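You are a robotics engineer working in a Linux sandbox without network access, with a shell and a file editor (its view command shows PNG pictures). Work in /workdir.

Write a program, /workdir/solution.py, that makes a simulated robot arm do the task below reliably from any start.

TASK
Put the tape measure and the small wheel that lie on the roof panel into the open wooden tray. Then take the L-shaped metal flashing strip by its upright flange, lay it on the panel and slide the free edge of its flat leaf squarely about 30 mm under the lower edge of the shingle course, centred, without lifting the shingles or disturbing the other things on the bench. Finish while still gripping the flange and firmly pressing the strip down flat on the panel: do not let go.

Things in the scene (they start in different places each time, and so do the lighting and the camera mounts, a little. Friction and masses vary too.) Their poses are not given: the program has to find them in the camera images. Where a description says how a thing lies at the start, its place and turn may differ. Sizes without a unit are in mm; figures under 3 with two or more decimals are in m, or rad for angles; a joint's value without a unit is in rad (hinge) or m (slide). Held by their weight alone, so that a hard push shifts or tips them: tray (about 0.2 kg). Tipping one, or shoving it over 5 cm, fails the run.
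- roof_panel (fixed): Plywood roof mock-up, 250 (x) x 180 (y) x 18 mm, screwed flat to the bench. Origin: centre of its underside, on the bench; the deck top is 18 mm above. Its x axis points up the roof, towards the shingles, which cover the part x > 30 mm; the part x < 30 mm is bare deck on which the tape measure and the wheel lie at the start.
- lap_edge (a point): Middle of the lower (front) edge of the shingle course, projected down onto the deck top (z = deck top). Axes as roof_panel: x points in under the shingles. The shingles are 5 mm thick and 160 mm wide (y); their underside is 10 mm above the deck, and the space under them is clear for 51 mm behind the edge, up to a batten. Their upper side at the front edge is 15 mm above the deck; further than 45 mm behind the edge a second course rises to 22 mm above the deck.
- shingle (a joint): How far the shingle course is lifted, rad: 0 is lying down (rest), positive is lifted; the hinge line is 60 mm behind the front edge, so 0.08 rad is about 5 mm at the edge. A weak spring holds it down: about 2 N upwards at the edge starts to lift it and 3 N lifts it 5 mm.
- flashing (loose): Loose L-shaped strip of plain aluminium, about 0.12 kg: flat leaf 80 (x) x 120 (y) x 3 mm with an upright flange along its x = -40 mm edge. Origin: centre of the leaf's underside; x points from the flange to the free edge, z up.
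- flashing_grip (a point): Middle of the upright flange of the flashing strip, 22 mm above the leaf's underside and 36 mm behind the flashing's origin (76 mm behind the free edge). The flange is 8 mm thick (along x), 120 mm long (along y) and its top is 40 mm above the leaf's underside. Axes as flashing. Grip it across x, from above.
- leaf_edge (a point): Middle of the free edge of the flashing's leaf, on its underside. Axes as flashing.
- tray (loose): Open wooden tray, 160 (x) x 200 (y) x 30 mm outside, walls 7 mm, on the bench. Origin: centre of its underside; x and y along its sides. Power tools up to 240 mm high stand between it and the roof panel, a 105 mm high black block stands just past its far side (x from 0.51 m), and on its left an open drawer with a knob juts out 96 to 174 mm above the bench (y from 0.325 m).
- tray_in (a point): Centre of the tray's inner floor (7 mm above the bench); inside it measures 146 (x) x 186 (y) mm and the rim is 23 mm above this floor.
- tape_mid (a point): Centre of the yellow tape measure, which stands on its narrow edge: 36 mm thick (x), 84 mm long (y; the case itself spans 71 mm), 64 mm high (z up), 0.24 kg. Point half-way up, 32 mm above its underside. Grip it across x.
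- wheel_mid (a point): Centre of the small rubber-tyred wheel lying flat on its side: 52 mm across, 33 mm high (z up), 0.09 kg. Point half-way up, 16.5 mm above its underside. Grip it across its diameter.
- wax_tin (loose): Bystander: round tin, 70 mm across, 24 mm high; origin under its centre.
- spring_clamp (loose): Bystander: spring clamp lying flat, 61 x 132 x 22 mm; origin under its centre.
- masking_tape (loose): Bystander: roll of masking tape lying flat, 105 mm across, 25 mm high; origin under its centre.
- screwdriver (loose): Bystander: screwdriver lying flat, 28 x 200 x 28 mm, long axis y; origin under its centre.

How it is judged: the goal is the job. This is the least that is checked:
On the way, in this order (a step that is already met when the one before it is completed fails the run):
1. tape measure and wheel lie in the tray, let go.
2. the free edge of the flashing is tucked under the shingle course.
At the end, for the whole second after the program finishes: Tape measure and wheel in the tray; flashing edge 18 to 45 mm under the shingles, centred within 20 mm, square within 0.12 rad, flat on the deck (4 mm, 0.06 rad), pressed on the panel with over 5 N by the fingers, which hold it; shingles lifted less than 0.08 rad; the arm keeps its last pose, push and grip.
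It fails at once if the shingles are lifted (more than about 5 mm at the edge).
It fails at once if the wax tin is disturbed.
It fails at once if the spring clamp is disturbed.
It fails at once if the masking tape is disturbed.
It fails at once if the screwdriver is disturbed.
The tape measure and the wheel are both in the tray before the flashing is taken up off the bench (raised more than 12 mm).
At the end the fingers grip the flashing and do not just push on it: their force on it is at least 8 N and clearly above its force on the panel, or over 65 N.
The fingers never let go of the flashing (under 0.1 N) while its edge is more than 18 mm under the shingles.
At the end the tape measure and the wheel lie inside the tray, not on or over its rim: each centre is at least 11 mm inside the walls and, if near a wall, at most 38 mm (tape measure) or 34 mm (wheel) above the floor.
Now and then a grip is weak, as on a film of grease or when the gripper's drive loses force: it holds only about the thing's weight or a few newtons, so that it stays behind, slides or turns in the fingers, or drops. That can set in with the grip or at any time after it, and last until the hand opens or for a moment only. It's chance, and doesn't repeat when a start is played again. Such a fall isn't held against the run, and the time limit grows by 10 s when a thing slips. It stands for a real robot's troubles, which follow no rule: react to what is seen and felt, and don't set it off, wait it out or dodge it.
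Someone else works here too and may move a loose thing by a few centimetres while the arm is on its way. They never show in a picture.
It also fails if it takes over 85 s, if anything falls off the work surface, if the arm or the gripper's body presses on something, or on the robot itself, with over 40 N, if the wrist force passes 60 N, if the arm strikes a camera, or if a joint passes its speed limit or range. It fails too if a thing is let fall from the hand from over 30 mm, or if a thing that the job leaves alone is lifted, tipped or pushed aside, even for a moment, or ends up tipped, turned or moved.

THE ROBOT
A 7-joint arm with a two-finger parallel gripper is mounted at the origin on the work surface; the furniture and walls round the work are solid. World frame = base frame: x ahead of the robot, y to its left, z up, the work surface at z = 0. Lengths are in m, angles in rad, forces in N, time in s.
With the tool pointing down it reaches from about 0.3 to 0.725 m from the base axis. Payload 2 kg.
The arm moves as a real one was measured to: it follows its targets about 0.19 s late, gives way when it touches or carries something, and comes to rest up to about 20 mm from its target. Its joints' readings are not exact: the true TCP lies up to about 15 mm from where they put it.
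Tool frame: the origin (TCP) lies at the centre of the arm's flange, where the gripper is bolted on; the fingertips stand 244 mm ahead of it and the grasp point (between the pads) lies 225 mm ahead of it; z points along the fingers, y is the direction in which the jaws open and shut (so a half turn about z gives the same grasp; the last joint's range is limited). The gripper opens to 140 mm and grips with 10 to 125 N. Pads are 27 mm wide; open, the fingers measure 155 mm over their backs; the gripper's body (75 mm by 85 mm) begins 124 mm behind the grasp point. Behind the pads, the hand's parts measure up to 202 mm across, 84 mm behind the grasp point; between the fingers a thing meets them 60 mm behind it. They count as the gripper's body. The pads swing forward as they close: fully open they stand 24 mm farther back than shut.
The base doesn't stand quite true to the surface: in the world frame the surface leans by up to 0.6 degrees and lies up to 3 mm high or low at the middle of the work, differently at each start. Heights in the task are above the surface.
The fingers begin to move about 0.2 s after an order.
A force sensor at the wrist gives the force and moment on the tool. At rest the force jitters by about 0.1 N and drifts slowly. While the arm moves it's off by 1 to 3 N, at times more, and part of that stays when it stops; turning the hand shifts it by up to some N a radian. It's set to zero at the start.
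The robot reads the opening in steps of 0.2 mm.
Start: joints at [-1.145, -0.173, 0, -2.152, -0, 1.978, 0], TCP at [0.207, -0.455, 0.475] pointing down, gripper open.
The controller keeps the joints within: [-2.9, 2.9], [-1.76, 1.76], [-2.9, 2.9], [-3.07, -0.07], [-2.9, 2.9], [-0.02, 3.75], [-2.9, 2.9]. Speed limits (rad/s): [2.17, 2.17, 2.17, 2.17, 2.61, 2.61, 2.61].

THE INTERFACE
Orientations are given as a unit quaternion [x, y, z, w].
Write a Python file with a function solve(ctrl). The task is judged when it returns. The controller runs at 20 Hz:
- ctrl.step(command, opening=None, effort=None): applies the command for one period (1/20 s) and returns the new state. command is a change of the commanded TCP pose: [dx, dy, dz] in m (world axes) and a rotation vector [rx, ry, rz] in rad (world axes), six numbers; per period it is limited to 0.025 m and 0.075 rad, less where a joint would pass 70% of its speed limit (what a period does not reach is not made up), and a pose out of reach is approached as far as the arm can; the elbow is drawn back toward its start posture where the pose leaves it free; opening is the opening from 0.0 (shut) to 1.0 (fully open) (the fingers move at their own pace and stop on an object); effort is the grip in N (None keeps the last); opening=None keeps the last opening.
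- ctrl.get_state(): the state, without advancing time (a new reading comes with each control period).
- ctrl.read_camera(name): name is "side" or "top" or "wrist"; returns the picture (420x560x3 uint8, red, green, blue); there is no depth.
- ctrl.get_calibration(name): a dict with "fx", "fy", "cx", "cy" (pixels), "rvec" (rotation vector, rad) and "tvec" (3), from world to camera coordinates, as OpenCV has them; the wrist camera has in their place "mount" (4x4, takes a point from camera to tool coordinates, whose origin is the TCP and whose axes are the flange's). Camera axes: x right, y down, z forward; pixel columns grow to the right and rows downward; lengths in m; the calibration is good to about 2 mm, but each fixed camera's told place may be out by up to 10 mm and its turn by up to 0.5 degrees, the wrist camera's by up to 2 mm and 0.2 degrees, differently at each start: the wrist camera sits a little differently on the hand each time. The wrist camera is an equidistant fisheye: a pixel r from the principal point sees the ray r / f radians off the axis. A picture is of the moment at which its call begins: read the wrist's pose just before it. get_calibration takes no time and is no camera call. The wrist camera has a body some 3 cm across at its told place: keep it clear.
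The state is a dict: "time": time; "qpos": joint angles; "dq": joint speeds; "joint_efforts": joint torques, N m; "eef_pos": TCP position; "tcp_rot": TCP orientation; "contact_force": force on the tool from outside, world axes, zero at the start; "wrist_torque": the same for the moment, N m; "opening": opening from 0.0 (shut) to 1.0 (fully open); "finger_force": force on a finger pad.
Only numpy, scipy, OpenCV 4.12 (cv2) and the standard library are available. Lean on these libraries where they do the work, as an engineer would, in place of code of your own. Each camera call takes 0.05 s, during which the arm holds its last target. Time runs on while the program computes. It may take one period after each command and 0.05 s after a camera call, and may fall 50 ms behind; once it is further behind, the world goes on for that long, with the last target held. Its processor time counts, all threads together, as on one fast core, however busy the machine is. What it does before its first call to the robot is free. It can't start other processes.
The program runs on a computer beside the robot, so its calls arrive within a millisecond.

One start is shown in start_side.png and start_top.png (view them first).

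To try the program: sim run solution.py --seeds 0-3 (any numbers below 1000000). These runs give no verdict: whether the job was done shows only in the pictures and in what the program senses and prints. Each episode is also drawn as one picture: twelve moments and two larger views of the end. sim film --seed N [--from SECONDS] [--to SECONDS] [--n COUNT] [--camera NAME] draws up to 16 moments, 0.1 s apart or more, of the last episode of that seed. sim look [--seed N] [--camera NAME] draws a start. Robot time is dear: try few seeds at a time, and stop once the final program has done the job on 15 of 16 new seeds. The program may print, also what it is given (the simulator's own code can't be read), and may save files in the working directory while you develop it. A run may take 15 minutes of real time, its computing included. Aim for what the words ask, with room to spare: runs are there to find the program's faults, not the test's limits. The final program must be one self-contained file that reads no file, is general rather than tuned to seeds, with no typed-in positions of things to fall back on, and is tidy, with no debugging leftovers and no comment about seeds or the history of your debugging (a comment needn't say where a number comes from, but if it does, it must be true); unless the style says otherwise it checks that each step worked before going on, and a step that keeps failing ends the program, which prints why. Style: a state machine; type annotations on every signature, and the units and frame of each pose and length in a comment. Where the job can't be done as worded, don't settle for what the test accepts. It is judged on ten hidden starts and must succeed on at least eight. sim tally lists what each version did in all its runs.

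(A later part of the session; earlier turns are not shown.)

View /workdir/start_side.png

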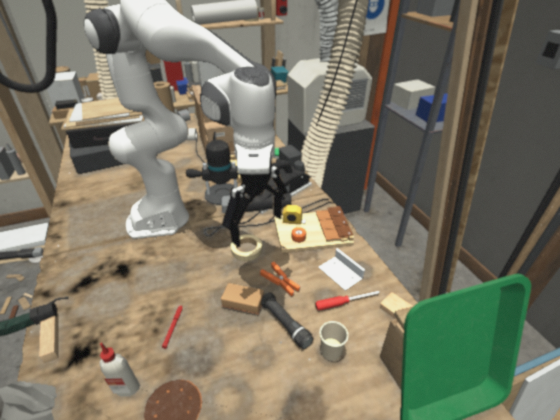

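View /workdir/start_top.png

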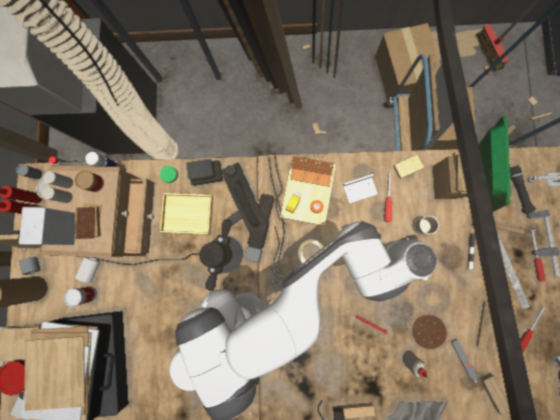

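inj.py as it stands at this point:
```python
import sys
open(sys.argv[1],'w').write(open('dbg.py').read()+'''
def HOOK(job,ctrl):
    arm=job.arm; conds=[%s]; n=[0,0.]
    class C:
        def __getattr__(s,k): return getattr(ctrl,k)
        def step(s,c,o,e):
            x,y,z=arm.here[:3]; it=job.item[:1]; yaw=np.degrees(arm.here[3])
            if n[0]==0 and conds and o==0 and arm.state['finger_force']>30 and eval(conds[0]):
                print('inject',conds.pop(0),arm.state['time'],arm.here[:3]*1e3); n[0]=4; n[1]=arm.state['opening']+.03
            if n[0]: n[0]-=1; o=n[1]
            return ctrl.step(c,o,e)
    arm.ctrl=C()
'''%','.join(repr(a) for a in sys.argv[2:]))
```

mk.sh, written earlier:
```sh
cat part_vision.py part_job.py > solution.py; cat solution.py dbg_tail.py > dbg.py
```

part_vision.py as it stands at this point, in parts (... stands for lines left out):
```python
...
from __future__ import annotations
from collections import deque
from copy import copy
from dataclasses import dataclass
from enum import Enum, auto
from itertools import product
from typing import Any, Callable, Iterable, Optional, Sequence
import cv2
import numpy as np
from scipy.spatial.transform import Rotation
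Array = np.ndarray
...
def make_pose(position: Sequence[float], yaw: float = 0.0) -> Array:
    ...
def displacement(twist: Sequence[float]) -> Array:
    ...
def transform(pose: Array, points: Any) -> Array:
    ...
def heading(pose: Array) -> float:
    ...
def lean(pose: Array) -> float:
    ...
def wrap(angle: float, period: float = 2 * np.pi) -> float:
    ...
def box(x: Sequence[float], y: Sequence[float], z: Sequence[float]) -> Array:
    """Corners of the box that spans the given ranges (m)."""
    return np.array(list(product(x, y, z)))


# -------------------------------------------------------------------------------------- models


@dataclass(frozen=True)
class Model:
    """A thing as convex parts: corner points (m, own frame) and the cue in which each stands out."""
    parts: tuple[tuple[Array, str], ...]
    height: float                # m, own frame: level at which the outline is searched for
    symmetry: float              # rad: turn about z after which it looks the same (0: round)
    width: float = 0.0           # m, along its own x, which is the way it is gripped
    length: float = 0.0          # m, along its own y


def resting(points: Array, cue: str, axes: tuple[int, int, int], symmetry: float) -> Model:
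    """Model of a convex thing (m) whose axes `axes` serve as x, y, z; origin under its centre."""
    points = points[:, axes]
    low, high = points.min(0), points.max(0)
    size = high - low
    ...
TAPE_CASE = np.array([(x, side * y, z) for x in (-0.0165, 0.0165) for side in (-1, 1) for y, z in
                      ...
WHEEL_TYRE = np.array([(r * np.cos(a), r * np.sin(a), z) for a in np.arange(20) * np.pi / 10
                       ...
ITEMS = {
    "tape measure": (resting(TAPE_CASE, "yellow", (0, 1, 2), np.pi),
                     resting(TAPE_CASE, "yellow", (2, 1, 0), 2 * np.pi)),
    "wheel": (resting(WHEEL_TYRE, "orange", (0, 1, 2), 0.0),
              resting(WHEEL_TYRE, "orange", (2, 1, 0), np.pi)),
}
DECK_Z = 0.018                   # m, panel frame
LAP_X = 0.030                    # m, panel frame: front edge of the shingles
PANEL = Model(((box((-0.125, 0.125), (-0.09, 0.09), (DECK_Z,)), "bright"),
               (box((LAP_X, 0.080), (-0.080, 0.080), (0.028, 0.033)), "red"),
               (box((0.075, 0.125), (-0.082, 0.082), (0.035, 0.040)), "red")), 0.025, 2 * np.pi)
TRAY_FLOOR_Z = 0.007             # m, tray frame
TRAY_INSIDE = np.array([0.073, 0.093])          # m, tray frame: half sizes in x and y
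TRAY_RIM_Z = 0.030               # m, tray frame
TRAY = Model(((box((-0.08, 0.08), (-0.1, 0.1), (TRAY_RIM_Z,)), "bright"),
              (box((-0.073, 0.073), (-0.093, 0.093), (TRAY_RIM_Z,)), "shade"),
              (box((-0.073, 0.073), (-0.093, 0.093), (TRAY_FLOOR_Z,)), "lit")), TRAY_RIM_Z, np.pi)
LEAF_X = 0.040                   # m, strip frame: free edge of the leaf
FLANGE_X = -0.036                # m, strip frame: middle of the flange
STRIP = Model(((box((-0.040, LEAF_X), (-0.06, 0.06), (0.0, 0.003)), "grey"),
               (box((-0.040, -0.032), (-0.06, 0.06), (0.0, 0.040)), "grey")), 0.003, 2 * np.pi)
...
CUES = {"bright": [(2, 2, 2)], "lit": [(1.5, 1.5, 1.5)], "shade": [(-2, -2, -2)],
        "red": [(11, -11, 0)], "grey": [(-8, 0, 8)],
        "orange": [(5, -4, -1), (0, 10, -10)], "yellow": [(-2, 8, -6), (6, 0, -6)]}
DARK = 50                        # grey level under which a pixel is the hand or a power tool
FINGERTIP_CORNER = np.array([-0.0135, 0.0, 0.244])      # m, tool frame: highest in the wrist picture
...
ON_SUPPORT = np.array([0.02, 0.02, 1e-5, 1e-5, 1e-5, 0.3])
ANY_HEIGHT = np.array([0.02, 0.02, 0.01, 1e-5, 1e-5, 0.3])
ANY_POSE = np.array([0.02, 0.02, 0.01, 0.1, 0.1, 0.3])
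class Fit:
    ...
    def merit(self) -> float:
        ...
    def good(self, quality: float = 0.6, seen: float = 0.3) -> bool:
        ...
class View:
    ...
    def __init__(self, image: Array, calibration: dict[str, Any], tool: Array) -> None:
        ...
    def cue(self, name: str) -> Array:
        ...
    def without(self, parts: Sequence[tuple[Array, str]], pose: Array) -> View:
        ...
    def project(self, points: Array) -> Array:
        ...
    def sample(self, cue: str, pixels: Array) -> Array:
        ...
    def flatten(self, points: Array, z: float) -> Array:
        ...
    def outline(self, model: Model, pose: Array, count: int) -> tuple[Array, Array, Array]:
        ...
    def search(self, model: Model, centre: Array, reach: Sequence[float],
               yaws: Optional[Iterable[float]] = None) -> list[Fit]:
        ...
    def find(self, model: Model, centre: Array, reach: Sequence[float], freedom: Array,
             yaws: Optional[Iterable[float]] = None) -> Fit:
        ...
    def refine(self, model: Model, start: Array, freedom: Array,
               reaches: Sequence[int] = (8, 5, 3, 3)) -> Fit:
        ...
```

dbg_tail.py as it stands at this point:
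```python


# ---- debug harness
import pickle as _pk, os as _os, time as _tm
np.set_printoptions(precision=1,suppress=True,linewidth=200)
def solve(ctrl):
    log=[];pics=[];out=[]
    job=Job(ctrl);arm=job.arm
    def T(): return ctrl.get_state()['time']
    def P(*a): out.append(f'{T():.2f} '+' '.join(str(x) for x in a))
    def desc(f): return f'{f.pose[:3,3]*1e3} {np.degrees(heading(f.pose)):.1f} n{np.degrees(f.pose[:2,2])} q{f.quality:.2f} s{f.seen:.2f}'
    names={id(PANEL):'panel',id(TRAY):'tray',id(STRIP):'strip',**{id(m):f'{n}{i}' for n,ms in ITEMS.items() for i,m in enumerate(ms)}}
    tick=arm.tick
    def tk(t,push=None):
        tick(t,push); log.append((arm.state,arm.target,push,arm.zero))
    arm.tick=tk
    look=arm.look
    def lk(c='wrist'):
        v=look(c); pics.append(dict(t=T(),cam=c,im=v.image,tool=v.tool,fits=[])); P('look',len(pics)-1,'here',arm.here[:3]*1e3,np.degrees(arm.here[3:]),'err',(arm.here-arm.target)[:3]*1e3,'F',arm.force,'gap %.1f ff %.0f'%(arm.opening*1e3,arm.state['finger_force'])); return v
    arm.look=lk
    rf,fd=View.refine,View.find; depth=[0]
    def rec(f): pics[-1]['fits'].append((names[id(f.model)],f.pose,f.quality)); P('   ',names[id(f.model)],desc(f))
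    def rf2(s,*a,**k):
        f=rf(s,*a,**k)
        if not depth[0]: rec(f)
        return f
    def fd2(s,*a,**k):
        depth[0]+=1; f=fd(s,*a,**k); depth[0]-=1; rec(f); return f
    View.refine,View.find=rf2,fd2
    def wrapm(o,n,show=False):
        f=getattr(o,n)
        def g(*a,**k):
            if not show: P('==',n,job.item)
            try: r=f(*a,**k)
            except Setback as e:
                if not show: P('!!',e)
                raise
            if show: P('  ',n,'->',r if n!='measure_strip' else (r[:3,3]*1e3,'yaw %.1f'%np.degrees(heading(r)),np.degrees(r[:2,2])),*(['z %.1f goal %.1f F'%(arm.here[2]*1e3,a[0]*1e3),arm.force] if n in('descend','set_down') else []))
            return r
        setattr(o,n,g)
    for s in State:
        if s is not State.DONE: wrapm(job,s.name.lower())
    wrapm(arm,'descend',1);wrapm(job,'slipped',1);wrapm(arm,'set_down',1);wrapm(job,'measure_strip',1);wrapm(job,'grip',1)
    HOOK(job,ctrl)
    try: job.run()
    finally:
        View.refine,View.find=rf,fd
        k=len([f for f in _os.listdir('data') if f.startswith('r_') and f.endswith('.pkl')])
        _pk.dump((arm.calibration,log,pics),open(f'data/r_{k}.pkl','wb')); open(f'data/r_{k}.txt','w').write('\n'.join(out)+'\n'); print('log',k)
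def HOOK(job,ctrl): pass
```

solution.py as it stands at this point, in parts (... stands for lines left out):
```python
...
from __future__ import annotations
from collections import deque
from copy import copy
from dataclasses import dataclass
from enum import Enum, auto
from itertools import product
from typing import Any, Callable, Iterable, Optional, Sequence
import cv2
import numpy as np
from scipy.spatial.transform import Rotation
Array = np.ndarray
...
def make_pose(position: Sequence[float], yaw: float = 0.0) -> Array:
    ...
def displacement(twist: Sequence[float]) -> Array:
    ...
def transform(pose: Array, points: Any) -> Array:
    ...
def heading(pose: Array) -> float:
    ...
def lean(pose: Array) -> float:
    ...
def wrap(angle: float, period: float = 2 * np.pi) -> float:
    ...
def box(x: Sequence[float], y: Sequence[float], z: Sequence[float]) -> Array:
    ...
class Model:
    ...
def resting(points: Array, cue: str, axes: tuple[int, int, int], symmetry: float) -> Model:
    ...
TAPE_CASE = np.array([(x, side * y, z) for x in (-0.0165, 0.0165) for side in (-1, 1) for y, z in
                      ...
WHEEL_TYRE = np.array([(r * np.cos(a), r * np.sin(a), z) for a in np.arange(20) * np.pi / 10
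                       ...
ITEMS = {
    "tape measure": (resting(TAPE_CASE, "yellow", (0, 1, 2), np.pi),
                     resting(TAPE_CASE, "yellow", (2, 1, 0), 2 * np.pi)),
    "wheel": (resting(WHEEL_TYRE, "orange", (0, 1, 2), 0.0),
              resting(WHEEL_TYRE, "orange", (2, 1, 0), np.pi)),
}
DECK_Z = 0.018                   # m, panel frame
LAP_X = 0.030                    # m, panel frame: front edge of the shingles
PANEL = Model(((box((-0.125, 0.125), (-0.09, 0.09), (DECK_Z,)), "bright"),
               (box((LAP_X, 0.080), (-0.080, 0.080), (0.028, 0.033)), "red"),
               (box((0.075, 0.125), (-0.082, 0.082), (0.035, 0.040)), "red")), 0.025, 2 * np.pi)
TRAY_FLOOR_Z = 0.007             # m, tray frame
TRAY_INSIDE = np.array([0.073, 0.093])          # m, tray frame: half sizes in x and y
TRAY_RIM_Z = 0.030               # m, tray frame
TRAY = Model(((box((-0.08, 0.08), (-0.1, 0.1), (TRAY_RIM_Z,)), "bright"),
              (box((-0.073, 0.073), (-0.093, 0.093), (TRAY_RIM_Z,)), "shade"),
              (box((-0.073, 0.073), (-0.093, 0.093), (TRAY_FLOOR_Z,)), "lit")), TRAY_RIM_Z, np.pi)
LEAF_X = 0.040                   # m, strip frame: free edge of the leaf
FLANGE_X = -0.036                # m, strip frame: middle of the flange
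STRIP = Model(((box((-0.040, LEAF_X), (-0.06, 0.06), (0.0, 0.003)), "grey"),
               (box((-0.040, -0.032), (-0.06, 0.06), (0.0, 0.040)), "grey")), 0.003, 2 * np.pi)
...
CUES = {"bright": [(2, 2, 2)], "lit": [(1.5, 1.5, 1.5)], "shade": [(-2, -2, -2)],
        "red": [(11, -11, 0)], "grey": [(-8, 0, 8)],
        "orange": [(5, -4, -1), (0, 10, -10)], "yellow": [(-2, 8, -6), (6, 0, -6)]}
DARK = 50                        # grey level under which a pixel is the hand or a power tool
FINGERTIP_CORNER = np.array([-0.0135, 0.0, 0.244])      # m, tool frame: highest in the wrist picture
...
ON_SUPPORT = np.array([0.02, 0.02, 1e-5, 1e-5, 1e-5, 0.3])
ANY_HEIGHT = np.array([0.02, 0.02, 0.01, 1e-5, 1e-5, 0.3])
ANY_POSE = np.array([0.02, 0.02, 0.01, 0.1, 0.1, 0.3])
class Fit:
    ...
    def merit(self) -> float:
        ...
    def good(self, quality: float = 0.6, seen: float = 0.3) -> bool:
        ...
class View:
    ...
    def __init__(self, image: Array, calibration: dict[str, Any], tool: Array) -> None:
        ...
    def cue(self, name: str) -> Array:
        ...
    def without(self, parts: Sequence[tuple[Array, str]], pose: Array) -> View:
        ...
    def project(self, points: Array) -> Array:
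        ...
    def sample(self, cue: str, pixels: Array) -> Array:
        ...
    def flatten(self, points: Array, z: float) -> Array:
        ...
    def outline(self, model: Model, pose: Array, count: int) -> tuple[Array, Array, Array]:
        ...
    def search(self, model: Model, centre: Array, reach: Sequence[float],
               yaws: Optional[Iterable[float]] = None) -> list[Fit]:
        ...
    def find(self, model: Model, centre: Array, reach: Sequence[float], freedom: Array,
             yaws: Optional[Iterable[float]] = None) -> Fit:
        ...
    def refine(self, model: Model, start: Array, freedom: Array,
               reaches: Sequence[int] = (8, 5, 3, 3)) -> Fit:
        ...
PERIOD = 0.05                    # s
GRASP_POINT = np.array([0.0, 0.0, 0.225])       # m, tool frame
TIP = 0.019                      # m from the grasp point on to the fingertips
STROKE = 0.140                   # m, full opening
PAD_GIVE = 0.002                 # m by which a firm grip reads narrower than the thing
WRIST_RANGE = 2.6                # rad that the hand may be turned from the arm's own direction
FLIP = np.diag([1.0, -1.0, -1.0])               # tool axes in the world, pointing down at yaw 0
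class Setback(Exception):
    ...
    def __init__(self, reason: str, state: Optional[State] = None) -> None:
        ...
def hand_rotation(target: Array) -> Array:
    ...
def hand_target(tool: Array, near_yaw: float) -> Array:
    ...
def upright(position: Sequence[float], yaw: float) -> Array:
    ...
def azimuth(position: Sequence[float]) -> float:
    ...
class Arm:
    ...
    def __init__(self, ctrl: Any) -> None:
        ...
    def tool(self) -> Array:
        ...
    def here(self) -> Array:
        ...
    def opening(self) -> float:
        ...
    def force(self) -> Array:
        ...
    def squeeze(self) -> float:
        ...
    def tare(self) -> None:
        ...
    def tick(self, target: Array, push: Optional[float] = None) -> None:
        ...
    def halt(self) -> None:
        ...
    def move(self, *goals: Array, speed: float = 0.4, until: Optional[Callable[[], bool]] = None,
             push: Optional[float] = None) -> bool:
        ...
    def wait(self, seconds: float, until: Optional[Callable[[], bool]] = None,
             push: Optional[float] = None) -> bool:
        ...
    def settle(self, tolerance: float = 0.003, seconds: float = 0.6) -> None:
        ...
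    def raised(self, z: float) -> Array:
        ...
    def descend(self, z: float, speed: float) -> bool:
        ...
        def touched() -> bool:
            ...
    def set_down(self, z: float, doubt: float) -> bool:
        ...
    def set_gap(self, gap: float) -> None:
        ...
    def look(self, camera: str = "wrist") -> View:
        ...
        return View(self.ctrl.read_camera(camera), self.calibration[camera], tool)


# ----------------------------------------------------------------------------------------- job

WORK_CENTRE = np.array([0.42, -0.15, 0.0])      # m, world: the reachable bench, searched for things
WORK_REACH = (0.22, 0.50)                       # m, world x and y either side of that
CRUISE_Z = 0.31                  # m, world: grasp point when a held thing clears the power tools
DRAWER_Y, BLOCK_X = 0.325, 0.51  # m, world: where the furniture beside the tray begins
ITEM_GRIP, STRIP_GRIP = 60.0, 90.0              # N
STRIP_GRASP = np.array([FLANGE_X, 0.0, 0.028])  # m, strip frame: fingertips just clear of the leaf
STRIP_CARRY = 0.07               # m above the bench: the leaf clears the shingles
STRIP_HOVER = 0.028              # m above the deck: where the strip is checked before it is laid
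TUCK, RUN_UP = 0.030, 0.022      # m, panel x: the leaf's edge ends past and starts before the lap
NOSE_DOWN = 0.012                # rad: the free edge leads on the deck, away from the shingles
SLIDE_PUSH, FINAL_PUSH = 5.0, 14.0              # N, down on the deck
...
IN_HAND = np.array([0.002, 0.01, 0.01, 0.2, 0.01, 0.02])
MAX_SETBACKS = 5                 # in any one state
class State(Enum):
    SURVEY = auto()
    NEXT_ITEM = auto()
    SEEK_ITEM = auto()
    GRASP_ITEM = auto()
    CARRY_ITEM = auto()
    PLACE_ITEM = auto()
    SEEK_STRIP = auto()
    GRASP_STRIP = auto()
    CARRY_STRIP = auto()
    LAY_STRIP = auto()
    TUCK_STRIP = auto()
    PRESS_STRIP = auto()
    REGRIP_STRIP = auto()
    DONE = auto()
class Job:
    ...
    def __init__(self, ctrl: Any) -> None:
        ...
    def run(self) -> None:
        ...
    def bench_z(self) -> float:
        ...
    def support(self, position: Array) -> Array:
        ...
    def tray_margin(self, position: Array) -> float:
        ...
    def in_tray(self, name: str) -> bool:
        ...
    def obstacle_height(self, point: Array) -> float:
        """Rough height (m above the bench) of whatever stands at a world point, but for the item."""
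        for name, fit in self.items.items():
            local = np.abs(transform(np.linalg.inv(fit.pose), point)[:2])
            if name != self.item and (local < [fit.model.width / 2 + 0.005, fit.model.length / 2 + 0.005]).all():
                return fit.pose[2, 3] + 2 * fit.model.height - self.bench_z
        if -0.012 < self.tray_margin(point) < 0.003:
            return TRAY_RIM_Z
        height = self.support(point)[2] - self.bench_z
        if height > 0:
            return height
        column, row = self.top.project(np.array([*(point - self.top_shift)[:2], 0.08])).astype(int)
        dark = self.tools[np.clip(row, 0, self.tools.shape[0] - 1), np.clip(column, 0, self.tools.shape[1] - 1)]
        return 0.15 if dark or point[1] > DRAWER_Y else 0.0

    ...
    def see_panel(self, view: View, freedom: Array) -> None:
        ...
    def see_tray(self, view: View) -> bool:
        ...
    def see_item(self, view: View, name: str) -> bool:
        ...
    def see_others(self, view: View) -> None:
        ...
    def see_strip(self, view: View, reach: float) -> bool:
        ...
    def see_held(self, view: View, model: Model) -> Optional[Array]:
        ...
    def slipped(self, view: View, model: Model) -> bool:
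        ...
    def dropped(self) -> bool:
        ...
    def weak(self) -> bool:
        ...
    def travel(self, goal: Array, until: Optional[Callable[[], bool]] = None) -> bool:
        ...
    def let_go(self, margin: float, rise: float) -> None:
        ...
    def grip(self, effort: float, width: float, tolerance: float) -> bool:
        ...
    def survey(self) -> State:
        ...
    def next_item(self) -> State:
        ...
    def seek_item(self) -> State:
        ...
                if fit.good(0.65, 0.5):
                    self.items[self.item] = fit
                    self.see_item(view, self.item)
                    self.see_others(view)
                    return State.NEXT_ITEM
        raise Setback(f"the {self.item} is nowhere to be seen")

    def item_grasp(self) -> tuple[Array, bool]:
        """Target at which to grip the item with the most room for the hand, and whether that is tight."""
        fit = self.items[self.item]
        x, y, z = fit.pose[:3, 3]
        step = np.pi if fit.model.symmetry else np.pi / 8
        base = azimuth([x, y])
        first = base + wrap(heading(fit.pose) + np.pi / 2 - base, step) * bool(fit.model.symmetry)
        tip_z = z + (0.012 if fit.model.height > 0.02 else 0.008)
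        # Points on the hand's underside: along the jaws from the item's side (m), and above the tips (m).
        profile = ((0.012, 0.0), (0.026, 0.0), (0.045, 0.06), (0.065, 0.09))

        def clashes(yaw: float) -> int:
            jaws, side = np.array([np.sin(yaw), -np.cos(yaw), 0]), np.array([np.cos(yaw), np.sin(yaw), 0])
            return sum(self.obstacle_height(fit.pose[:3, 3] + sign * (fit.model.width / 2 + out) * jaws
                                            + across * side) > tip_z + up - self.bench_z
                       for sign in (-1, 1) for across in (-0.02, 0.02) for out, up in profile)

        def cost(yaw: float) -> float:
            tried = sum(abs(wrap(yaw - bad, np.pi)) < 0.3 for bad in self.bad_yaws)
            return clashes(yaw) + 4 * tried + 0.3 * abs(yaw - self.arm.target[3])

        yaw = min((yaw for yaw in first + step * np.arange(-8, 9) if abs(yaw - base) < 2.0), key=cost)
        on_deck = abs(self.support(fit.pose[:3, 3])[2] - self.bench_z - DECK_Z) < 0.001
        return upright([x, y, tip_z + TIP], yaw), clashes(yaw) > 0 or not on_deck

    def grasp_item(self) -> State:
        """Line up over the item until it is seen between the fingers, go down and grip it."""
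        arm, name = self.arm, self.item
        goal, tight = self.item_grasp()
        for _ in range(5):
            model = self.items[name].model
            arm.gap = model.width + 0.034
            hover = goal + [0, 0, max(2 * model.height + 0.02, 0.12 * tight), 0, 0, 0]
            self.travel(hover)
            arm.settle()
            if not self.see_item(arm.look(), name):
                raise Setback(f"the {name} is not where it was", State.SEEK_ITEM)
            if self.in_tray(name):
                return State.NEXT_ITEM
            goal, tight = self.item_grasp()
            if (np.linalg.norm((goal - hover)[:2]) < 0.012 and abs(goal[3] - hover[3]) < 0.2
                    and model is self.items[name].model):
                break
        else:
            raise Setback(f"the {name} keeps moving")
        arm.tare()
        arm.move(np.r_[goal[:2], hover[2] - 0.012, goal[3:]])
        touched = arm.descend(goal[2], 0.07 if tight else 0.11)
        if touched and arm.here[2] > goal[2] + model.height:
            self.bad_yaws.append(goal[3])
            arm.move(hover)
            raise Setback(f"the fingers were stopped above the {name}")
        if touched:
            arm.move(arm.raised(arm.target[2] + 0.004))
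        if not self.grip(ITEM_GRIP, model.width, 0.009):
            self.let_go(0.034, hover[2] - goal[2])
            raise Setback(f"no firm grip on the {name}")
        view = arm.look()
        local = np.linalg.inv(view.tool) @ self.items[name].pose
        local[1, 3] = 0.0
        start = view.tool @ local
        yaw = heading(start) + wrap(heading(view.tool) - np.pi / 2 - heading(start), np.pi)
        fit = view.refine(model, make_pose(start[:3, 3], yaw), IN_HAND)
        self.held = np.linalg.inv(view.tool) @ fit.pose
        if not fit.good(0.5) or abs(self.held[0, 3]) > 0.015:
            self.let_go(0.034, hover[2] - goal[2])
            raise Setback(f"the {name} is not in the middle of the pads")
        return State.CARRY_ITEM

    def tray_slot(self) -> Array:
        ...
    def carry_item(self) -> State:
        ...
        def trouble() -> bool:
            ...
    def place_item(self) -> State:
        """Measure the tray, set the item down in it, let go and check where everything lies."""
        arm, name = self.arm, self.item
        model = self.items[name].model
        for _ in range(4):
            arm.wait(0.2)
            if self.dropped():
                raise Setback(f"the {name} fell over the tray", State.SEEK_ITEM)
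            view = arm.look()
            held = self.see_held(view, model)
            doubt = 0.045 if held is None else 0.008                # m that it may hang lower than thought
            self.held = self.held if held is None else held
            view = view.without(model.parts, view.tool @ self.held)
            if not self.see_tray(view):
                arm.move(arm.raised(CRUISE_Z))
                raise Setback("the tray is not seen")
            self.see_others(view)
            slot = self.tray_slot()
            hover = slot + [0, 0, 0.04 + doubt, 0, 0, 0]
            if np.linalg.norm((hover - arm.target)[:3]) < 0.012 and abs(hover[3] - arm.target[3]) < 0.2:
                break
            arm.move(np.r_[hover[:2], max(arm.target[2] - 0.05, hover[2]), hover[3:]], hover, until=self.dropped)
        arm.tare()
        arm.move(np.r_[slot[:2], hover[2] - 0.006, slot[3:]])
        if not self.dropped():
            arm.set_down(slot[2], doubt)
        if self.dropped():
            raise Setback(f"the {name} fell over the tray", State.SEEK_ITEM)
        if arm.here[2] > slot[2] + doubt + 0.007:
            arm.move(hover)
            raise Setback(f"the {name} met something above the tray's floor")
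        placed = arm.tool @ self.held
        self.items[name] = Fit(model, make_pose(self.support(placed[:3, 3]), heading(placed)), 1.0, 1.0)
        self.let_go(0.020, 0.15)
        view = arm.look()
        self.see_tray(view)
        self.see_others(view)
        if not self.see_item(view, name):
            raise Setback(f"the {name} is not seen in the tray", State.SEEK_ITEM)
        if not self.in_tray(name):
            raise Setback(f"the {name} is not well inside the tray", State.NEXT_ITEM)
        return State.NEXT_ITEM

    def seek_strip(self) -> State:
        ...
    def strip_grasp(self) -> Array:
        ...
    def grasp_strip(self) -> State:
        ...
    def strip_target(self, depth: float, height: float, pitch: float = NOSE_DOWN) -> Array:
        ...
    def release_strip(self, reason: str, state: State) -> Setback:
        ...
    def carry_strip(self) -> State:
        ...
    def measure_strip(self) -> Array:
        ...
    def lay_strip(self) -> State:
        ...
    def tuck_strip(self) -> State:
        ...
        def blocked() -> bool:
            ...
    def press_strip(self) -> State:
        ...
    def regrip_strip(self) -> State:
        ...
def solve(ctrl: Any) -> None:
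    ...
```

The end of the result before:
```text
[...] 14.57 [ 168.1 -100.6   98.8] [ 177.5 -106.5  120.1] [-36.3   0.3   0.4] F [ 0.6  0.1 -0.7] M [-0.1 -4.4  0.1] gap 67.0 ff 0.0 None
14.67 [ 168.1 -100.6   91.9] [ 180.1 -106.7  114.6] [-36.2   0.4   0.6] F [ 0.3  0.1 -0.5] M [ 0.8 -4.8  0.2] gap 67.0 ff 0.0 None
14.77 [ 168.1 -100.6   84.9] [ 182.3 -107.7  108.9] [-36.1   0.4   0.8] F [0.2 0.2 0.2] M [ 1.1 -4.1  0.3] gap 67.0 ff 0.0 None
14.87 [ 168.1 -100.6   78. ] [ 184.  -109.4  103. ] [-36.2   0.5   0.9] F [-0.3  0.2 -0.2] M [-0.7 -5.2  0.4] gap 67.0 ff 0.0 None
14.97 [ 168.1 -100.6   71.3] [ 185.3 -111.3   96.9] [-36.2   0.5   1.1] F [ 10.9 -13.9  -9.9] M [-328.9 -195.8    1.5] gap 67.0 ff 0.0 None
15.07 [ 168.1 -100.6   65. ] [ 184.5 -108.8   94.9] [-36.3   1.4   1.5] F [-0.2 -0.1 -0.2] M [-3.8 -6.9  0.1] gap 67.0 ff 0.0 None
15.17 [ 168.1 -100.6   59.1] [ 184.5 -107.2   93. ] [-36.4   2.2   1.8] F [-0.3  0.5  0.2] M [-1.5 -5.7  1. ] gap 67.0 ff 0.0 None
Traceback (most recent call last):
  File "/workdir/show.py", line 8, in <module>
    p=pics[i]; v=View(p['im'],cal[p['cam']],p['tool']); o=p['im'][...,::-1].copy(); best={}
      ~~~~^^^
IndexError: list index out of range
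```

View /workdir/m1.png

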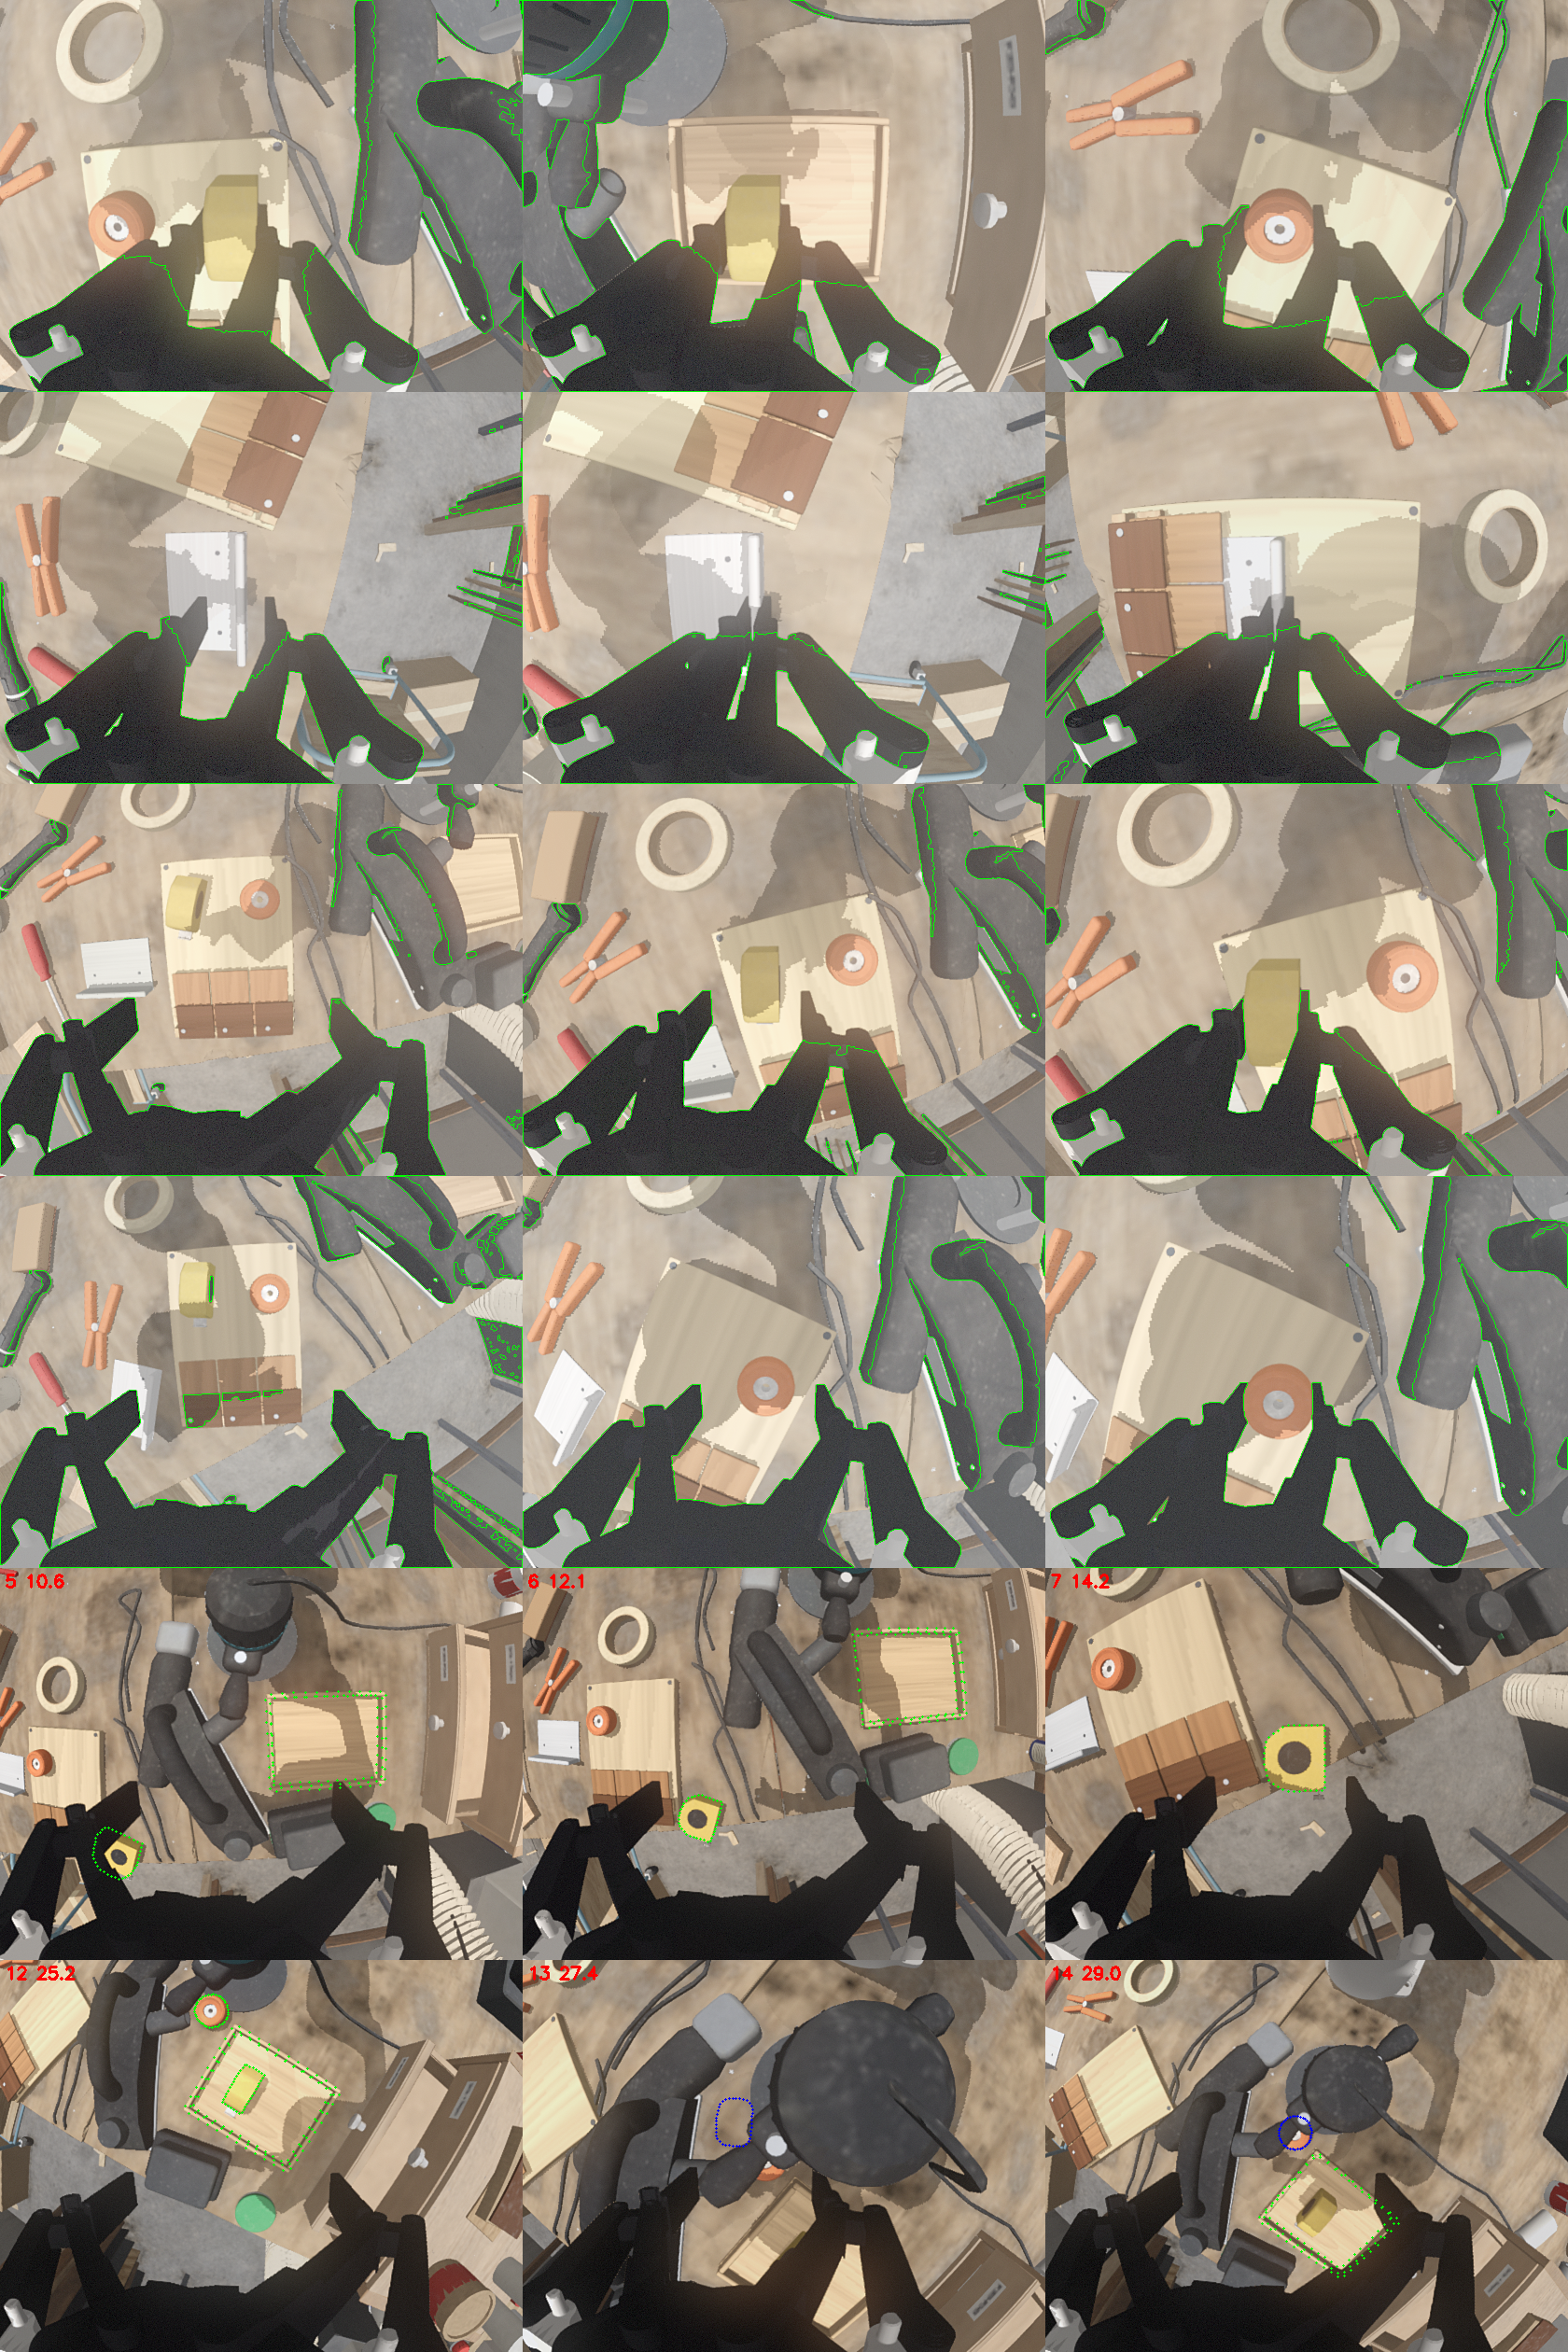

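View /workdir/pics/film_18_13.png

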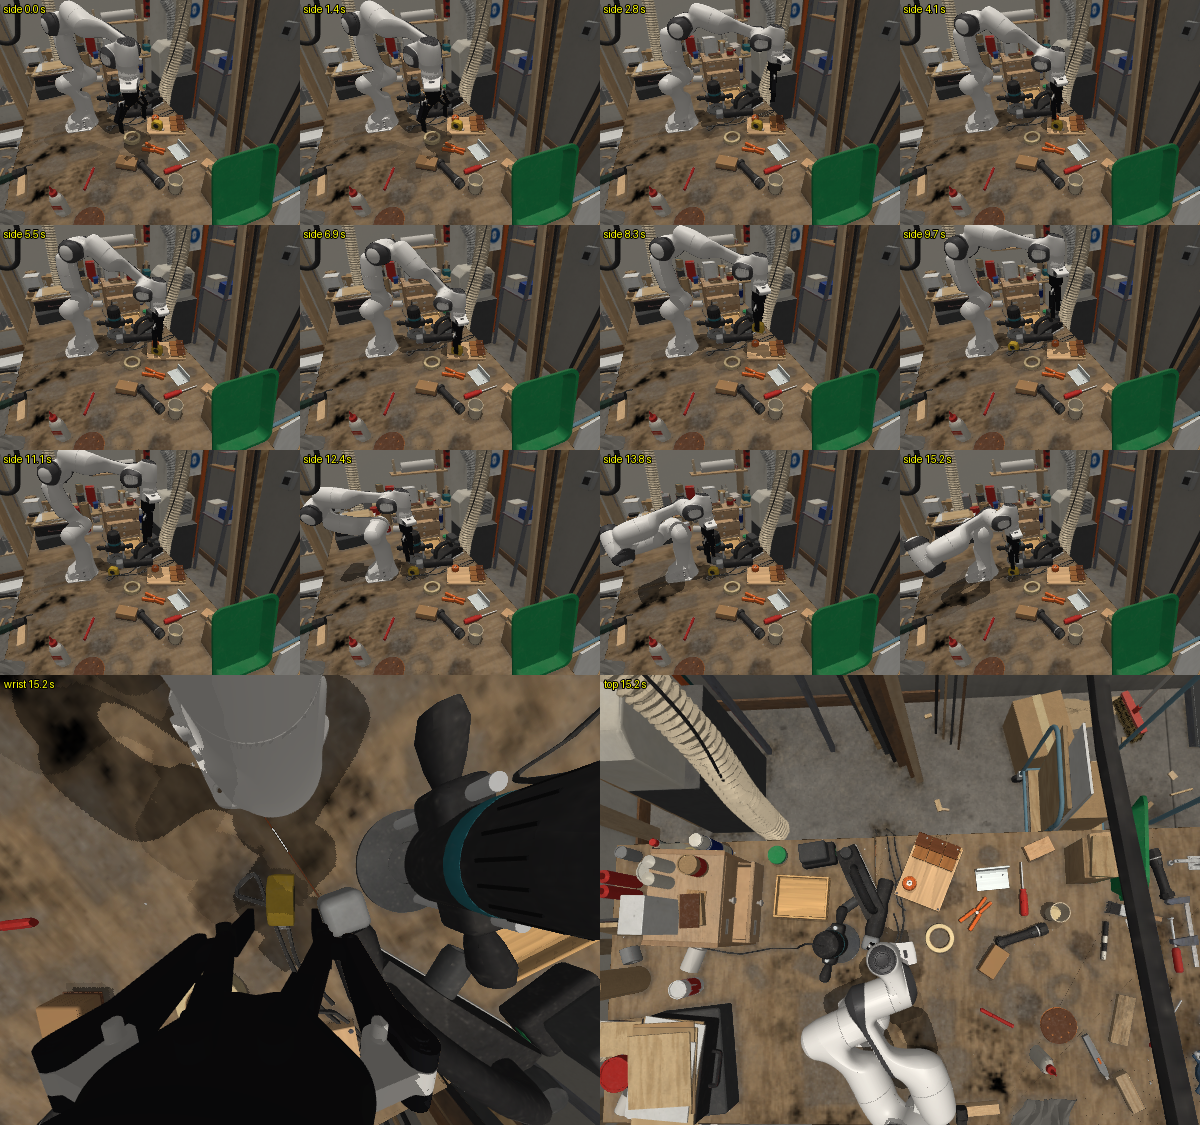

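```bash
cd /workdir; python3 - <<'E'
def rep(a,b):
    global s
    assert s.count(a)==1,(s.count(a),a)
    s=s.replace(a,b)
def between(a,b,new):
    global s
    i=s.index(a); j=s.index(b,i); s=s[:i]+new+s[j:]
s=open('part_vision.py').read()
rep('''    length: float = 0.0          # m, along its own y

''','''    length: float = 0.0          # m, along its own y

    def turned(self) -> Model:
        """The same thing with its frame turned a quarter about z, so that it is gripped the other way."""
        parts = tuple((transform(make_pose([0, 0, 0], -np.pi / 2), corners), cue) for corners, cue in self.parts)
        return Model(parts, self.height, self.symmetry, self.length, self.width)

''')
open('part_vision.py','w').write(s)
s=open('part_job.py').read()
rep('''        height = self.support(point)[2] - self.bench_z
        if height > 0:
''','''        height = max(self.support(point + [dx, dy, 0])[2] - self.bench_z
                     for dx, dy in product((-0.004, 0.004), repeat=2))
        if height > 0:
''')
between('    def item_grasp','        arm.tare()\n        arm.move(np.r_[goal[:2], hover[2] - 0.012','''    def clashes(self, fit: Fit, grasp: Array) -> int:
        """How many points of the hand would run into something at the target `grasp` for an item."""
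        jaws, side = hand_rotation(grasp)[:, 1], hand_rotation(grasp)[:, 0]
        # The hand's underside: along the jaws from the item's side (m), and above the fingertips (m).
        profile = ((0.012, 0.0), (0.026, 0.0), (0.045, 0.06), (0.065, 0.09))
        return sum(self.obstacle_height(fit.pose[:3, 3] + sign * (fit.model.width / 2 + out) * jaws + across * side)
                   > grasp[2] - TIP + up - self.bench_z
                   for sign in (-1, 1) for across in (-0.015, 0.015) for out, up in profile)

    def item_grasp(self) -> tuple[Array, bool]:
        """Target at which to grip the item with the most room for the hand, and whether that is tight."""
        fit = self.items[self.item]
        x, y, z = fit.pose[:3, 3]
        if not REACH[0] < np.hypot(x, y) < REACH[1]:
            raise Setback(f"the {self.item} lies out of the arm's reach", State.SEEK_ITEM)
        base = azimuth([x, y])
        z += TIP + (0.012 if fit.model.height > 0.02 else 0.008)
        fits = [fit]
        if fit.model.symmetry and fit.model.width > 0.8 * fit.model.length:     # on its side: either way
            fits.append(Fit(fit.model.turned(), fit.pose @ make_pose([0, 0, 0], np.pi / 2), fit.quality, fit.seen))
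        options = []
        for fit in fits:
            step = np.pi if fit.model.symmetry else np.pi / 8
            first = wrap(heading(fit.pose) + np.pi / 2 - base, step) if fit.model.symmetry else 0.0
            for turn in first + step * np.arange(-5, 6):
                if abs(turn) < 2.0:
                    grasp = upright([x, y, z], base + turn)
                    clashes = self.clashes(fit, grasp)
                    tried = sum(abs(wrap(grasp[3] - bad, np.pi)) < 0.3 for bad in self.bad_yaws)
                    options.append((clashes + 4 * tried + 0.3 * abs(grasp[3] - self.arm.target[3]),
                                    fit, grasp, clashes))
        _, self.items[self.item], grasp, clashes = min(options, key=lambda option: option[0])
        on_deck = abs(self.support(grasp[:3])[2] - self.bench_z - DECK_Z) < 0.001
        return grasp, clashes > 0 or not on_deck

    def grasp_item(self) -> State:
        """Line up over the item until it is seen between the fingers, go down and grip it."""
        arm, name = self.arm, self.item
        goal, tight = self.item_grasp()
        for _ in range(5):
            model = self.items[name].model
            arm.gap = model.width + 0.034
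            hover = goal + [0, 0, max(2 * model.height + 0.02, 0.12 * tight), 0, 0, 0]
            self.travel(hover)
            arm.settle()
            if not self.see_item(arm.look(), name):
                raise Setback(f"the {name} is not where it was", State.SEEK_ITEM)
            if self.in_tray(name):
                return State.NEXT_ITEM
            goal, tight = self.item_grasp()
            if (np.linalg.norm((goal - hover)[:2]) < 0.012 and abs(goal[3] - hover[3]) < 0.2
                    and model.width == self.items[name].model.width):
                break
        else:
            raise Setback(f"the {name} keeps moving")
        model = self.items[name].model
''')
rep("CRUISE_Z = 0.31 ","REACH = (0.27, 0.77)             # m from the base's axis at which a fallen item is still fetched\nCRUISE_Z = 0.31 ")
rep('''        yaw = heading(start) + wrap(heading(view.tool) - np.pi / 2 - heading(start), np.pi)''','''        yaw = heading(start) + wrap(heading(view.tool) - np.pi / 2 - heading(start), np.pi)''')
open('part_job.py','w').write(s)
s=open('dbg_tail.py').read()
s=s.replace("names[id(f.model)]","names.get(id(f.model),'tape measure1')")
open('dbg_tail.py','w').write(s)
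s=open('inj.py').read().replace("n[0]=4;","n[0]=7;").replace("+.03","+.06")
open('inj.py','w').write(s)
E
sh mk.sh
python3 inj.py ia.py "it=='t' and z>.10" "it=='' and z>.08 and y>-.44"
python3 inj.py ib.py "it=='t' and y>-.2 and z>.25" "it=='' and z>.08 and y>-.39"
python3 inj.py ic.py "it=='w' and z>.12" "it=='' and z>.08 and y>-.34"
sim run ia.py --seeds 13; sim run ib.py --seeds 14; sim run ic.py --seeds 15
python3 - <<'E'
import pickle,numpy as np
for k in range(13):
    cal,log,pics=pickle.load(open(f'data/r_{k}.pkl','rb')); ff=np.array([l[0]['finger_force'] for l in log]); t=np.array([l[0]['time'] for l in log])
    w=(ff>.5)&(ff<35); print(k,[(round(t[i],2),round(ff[i])) for i in np.flatnonzero(w) if ff[max(i-1,0)]>.5][:14])
E
```

```text
seed 13: ran (71.23 s, 2.93 s of it while the program computed)
  peaks (forces smoothed over 0.04 s; joint_speed as a share of its limit): {'wrist_N': 20.54, 'joint_speed': 0.69}; upsets: ['tray was moved 32 mm at 20.2 s']
  printed:
    inject it=='t' and z>.10 8.0167 [ 415.5 -275.2  101.2]
    9.4 s, CARRY_ITEM: the tape measure slipped
    inject it=='' and z>.08 and y>-.44 48.025 [ 477.7 -438.4  110. ]
    49.2 s, CARRY_STRIP: the strip fell on the way
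    57.2 s, CARRY_STRIP: the strip slipped while being lifted
    Edge 32 mm under the shingles, 0 mm off centre, -0.003 rad off square; push 15 N, grip 90 N.
    Done at 69.9 s.
    log 17
seed 13 drawn, picture: /workdir/pics/film_22_13.png
1 run
seed 14: ran (39.53 s, 8.03 s of it while the program computed)
  peaks (forces smoothed over 0.04 s; joint_speed as a share of its limit): {'wrist_N': 7.8, 'joint_speed': 0.49}
  printed:
    inject it=='t' and y>-.2 and z>.25 8.6417 [ 418.6 -198.1  307.3]
    10.0 s, CARRY_ITEM: the tape measure slipped
    15.8 s, SEEK_ITEM: the tape measure is nowhere to be seen
    21.3 s, SEEK_ITEM: the tape measure is nowhere to be seen
    26.7 s, SEEK_ITEM: the tape measure is nowhere to be seen
    32.1 s, SEEK_ITEM: the tape measure is nowhere to be seen
    37.8 s, SEEK_ITEM: the tape measure is nowhere to be seen
    Giving up: SEEK_ITEM keeps failing.
    log 18
seed 14 drawn, picture: /workdir/pics/film_23_14.png
1 run
seed 15: ran (67.93 s, 2.73 s of it while the program computed)
  peaks (forces smoothed over 0.04 s; joint_speed as a share of its limit): {'wrist_N': 17.7, 'joint_speed': 0.57}
  printed:
    9.0 s, CARRY_ITEM: the tape measure slipped
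    inject it=='w' and z>.12 26.2833 [ 409.9 -275.1  126.7]
    27.7 s, CARRY_ITEM: the wheel slipped
    inject it=='' and z>.08 and y>-.34 52.3917 [ 453.2 -339.3  103.3]
    53.6 s, CARRY_STRIP: the strip fell on the way
    Edge 33 mm under the shingles, -0 mm off centre, -0.001 rad off square; push 15 N, grip 90 N.
    Done at 66.6 s.
    log 19
seed 15 drawn, picture: /workdir/pics/film_24_15.png
1 run
0 [(np.float64(6.8), 9), (np.float64(6.9), 6), (np.float64(6.95), 6), (np.float64(7.0), 6), (np.float64(7.05), 6), (np.float64(7.1), 6), (np.float64(7.15), 6), (np.float64(7.2), 6), (np.float64(7.25), 6), (np.float64(7.3), 6), (np.float64(7.35), 6)]
1 []
2 []
3 [(np.float64(36.94), 12), (np.float64(37.04), 10), (np.float64(37.09), 10), (np.float64(37.14), 10), (np.float64(37.19), 10), (np.float64(37.24), 10), (np.float64(37.29), 10), (np.float64(37.34), 10), (np.float64(37.39), 10)]
4 []
5 [(np.float64(20.68), 31), (np.float64(20.73), 11)]
6 [(np.float64(19.79), 33), (np.float64(19.84), 32), (np.float64(19.89), 31), (np.float64(19.94), 31), (np.float64(19.99), 31), (np.float64(20.04), 31), (np.float64(20.09), 31), (np.float64(20.14), 31), (np.float64(20.19), 31), (np.float64(20.24), 31), (np.float64(20.29), 31), (np.float64(20.39), 31), (np.float64(20.44), 31), (np.float64(20.49), 31)]
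7 []
8 []
9 []
10 [(np.float64(40.6), 22), (np.float64(40.65), 19), (np.float64(40.7), 18), (np.float64(40.75), 18), (np.float64(40.8), 18), (np.float64(40.85), 18), (np.float64(40.9), 18), (np.float64(40.95), 18), (np.float64(41.0), 18), (np.float64(41.05), 18), (np.float64(41.1), 18), (np.float64(41.15), 18), (np.float64(41.2), 18), (np.float64(41.25), 18)]
11 []
12 [(np.float64(37.36), 27), (np.float64(37.41), 25), (np.float64(37.46), 24), (np.float64(37.51), 24), (np.float64(37.56), 24), (np.float64(37.61), 24), (np.float64(37.66), 24), (np.float64(37.71), 24), (np.float64(37.76), 24), (np.float64(37.81), 24), (np.float64(37.86), 24), (np.float64(37.91), 24), (np.float64(37.96), 24), (np.float64(38.01), 24)]
```

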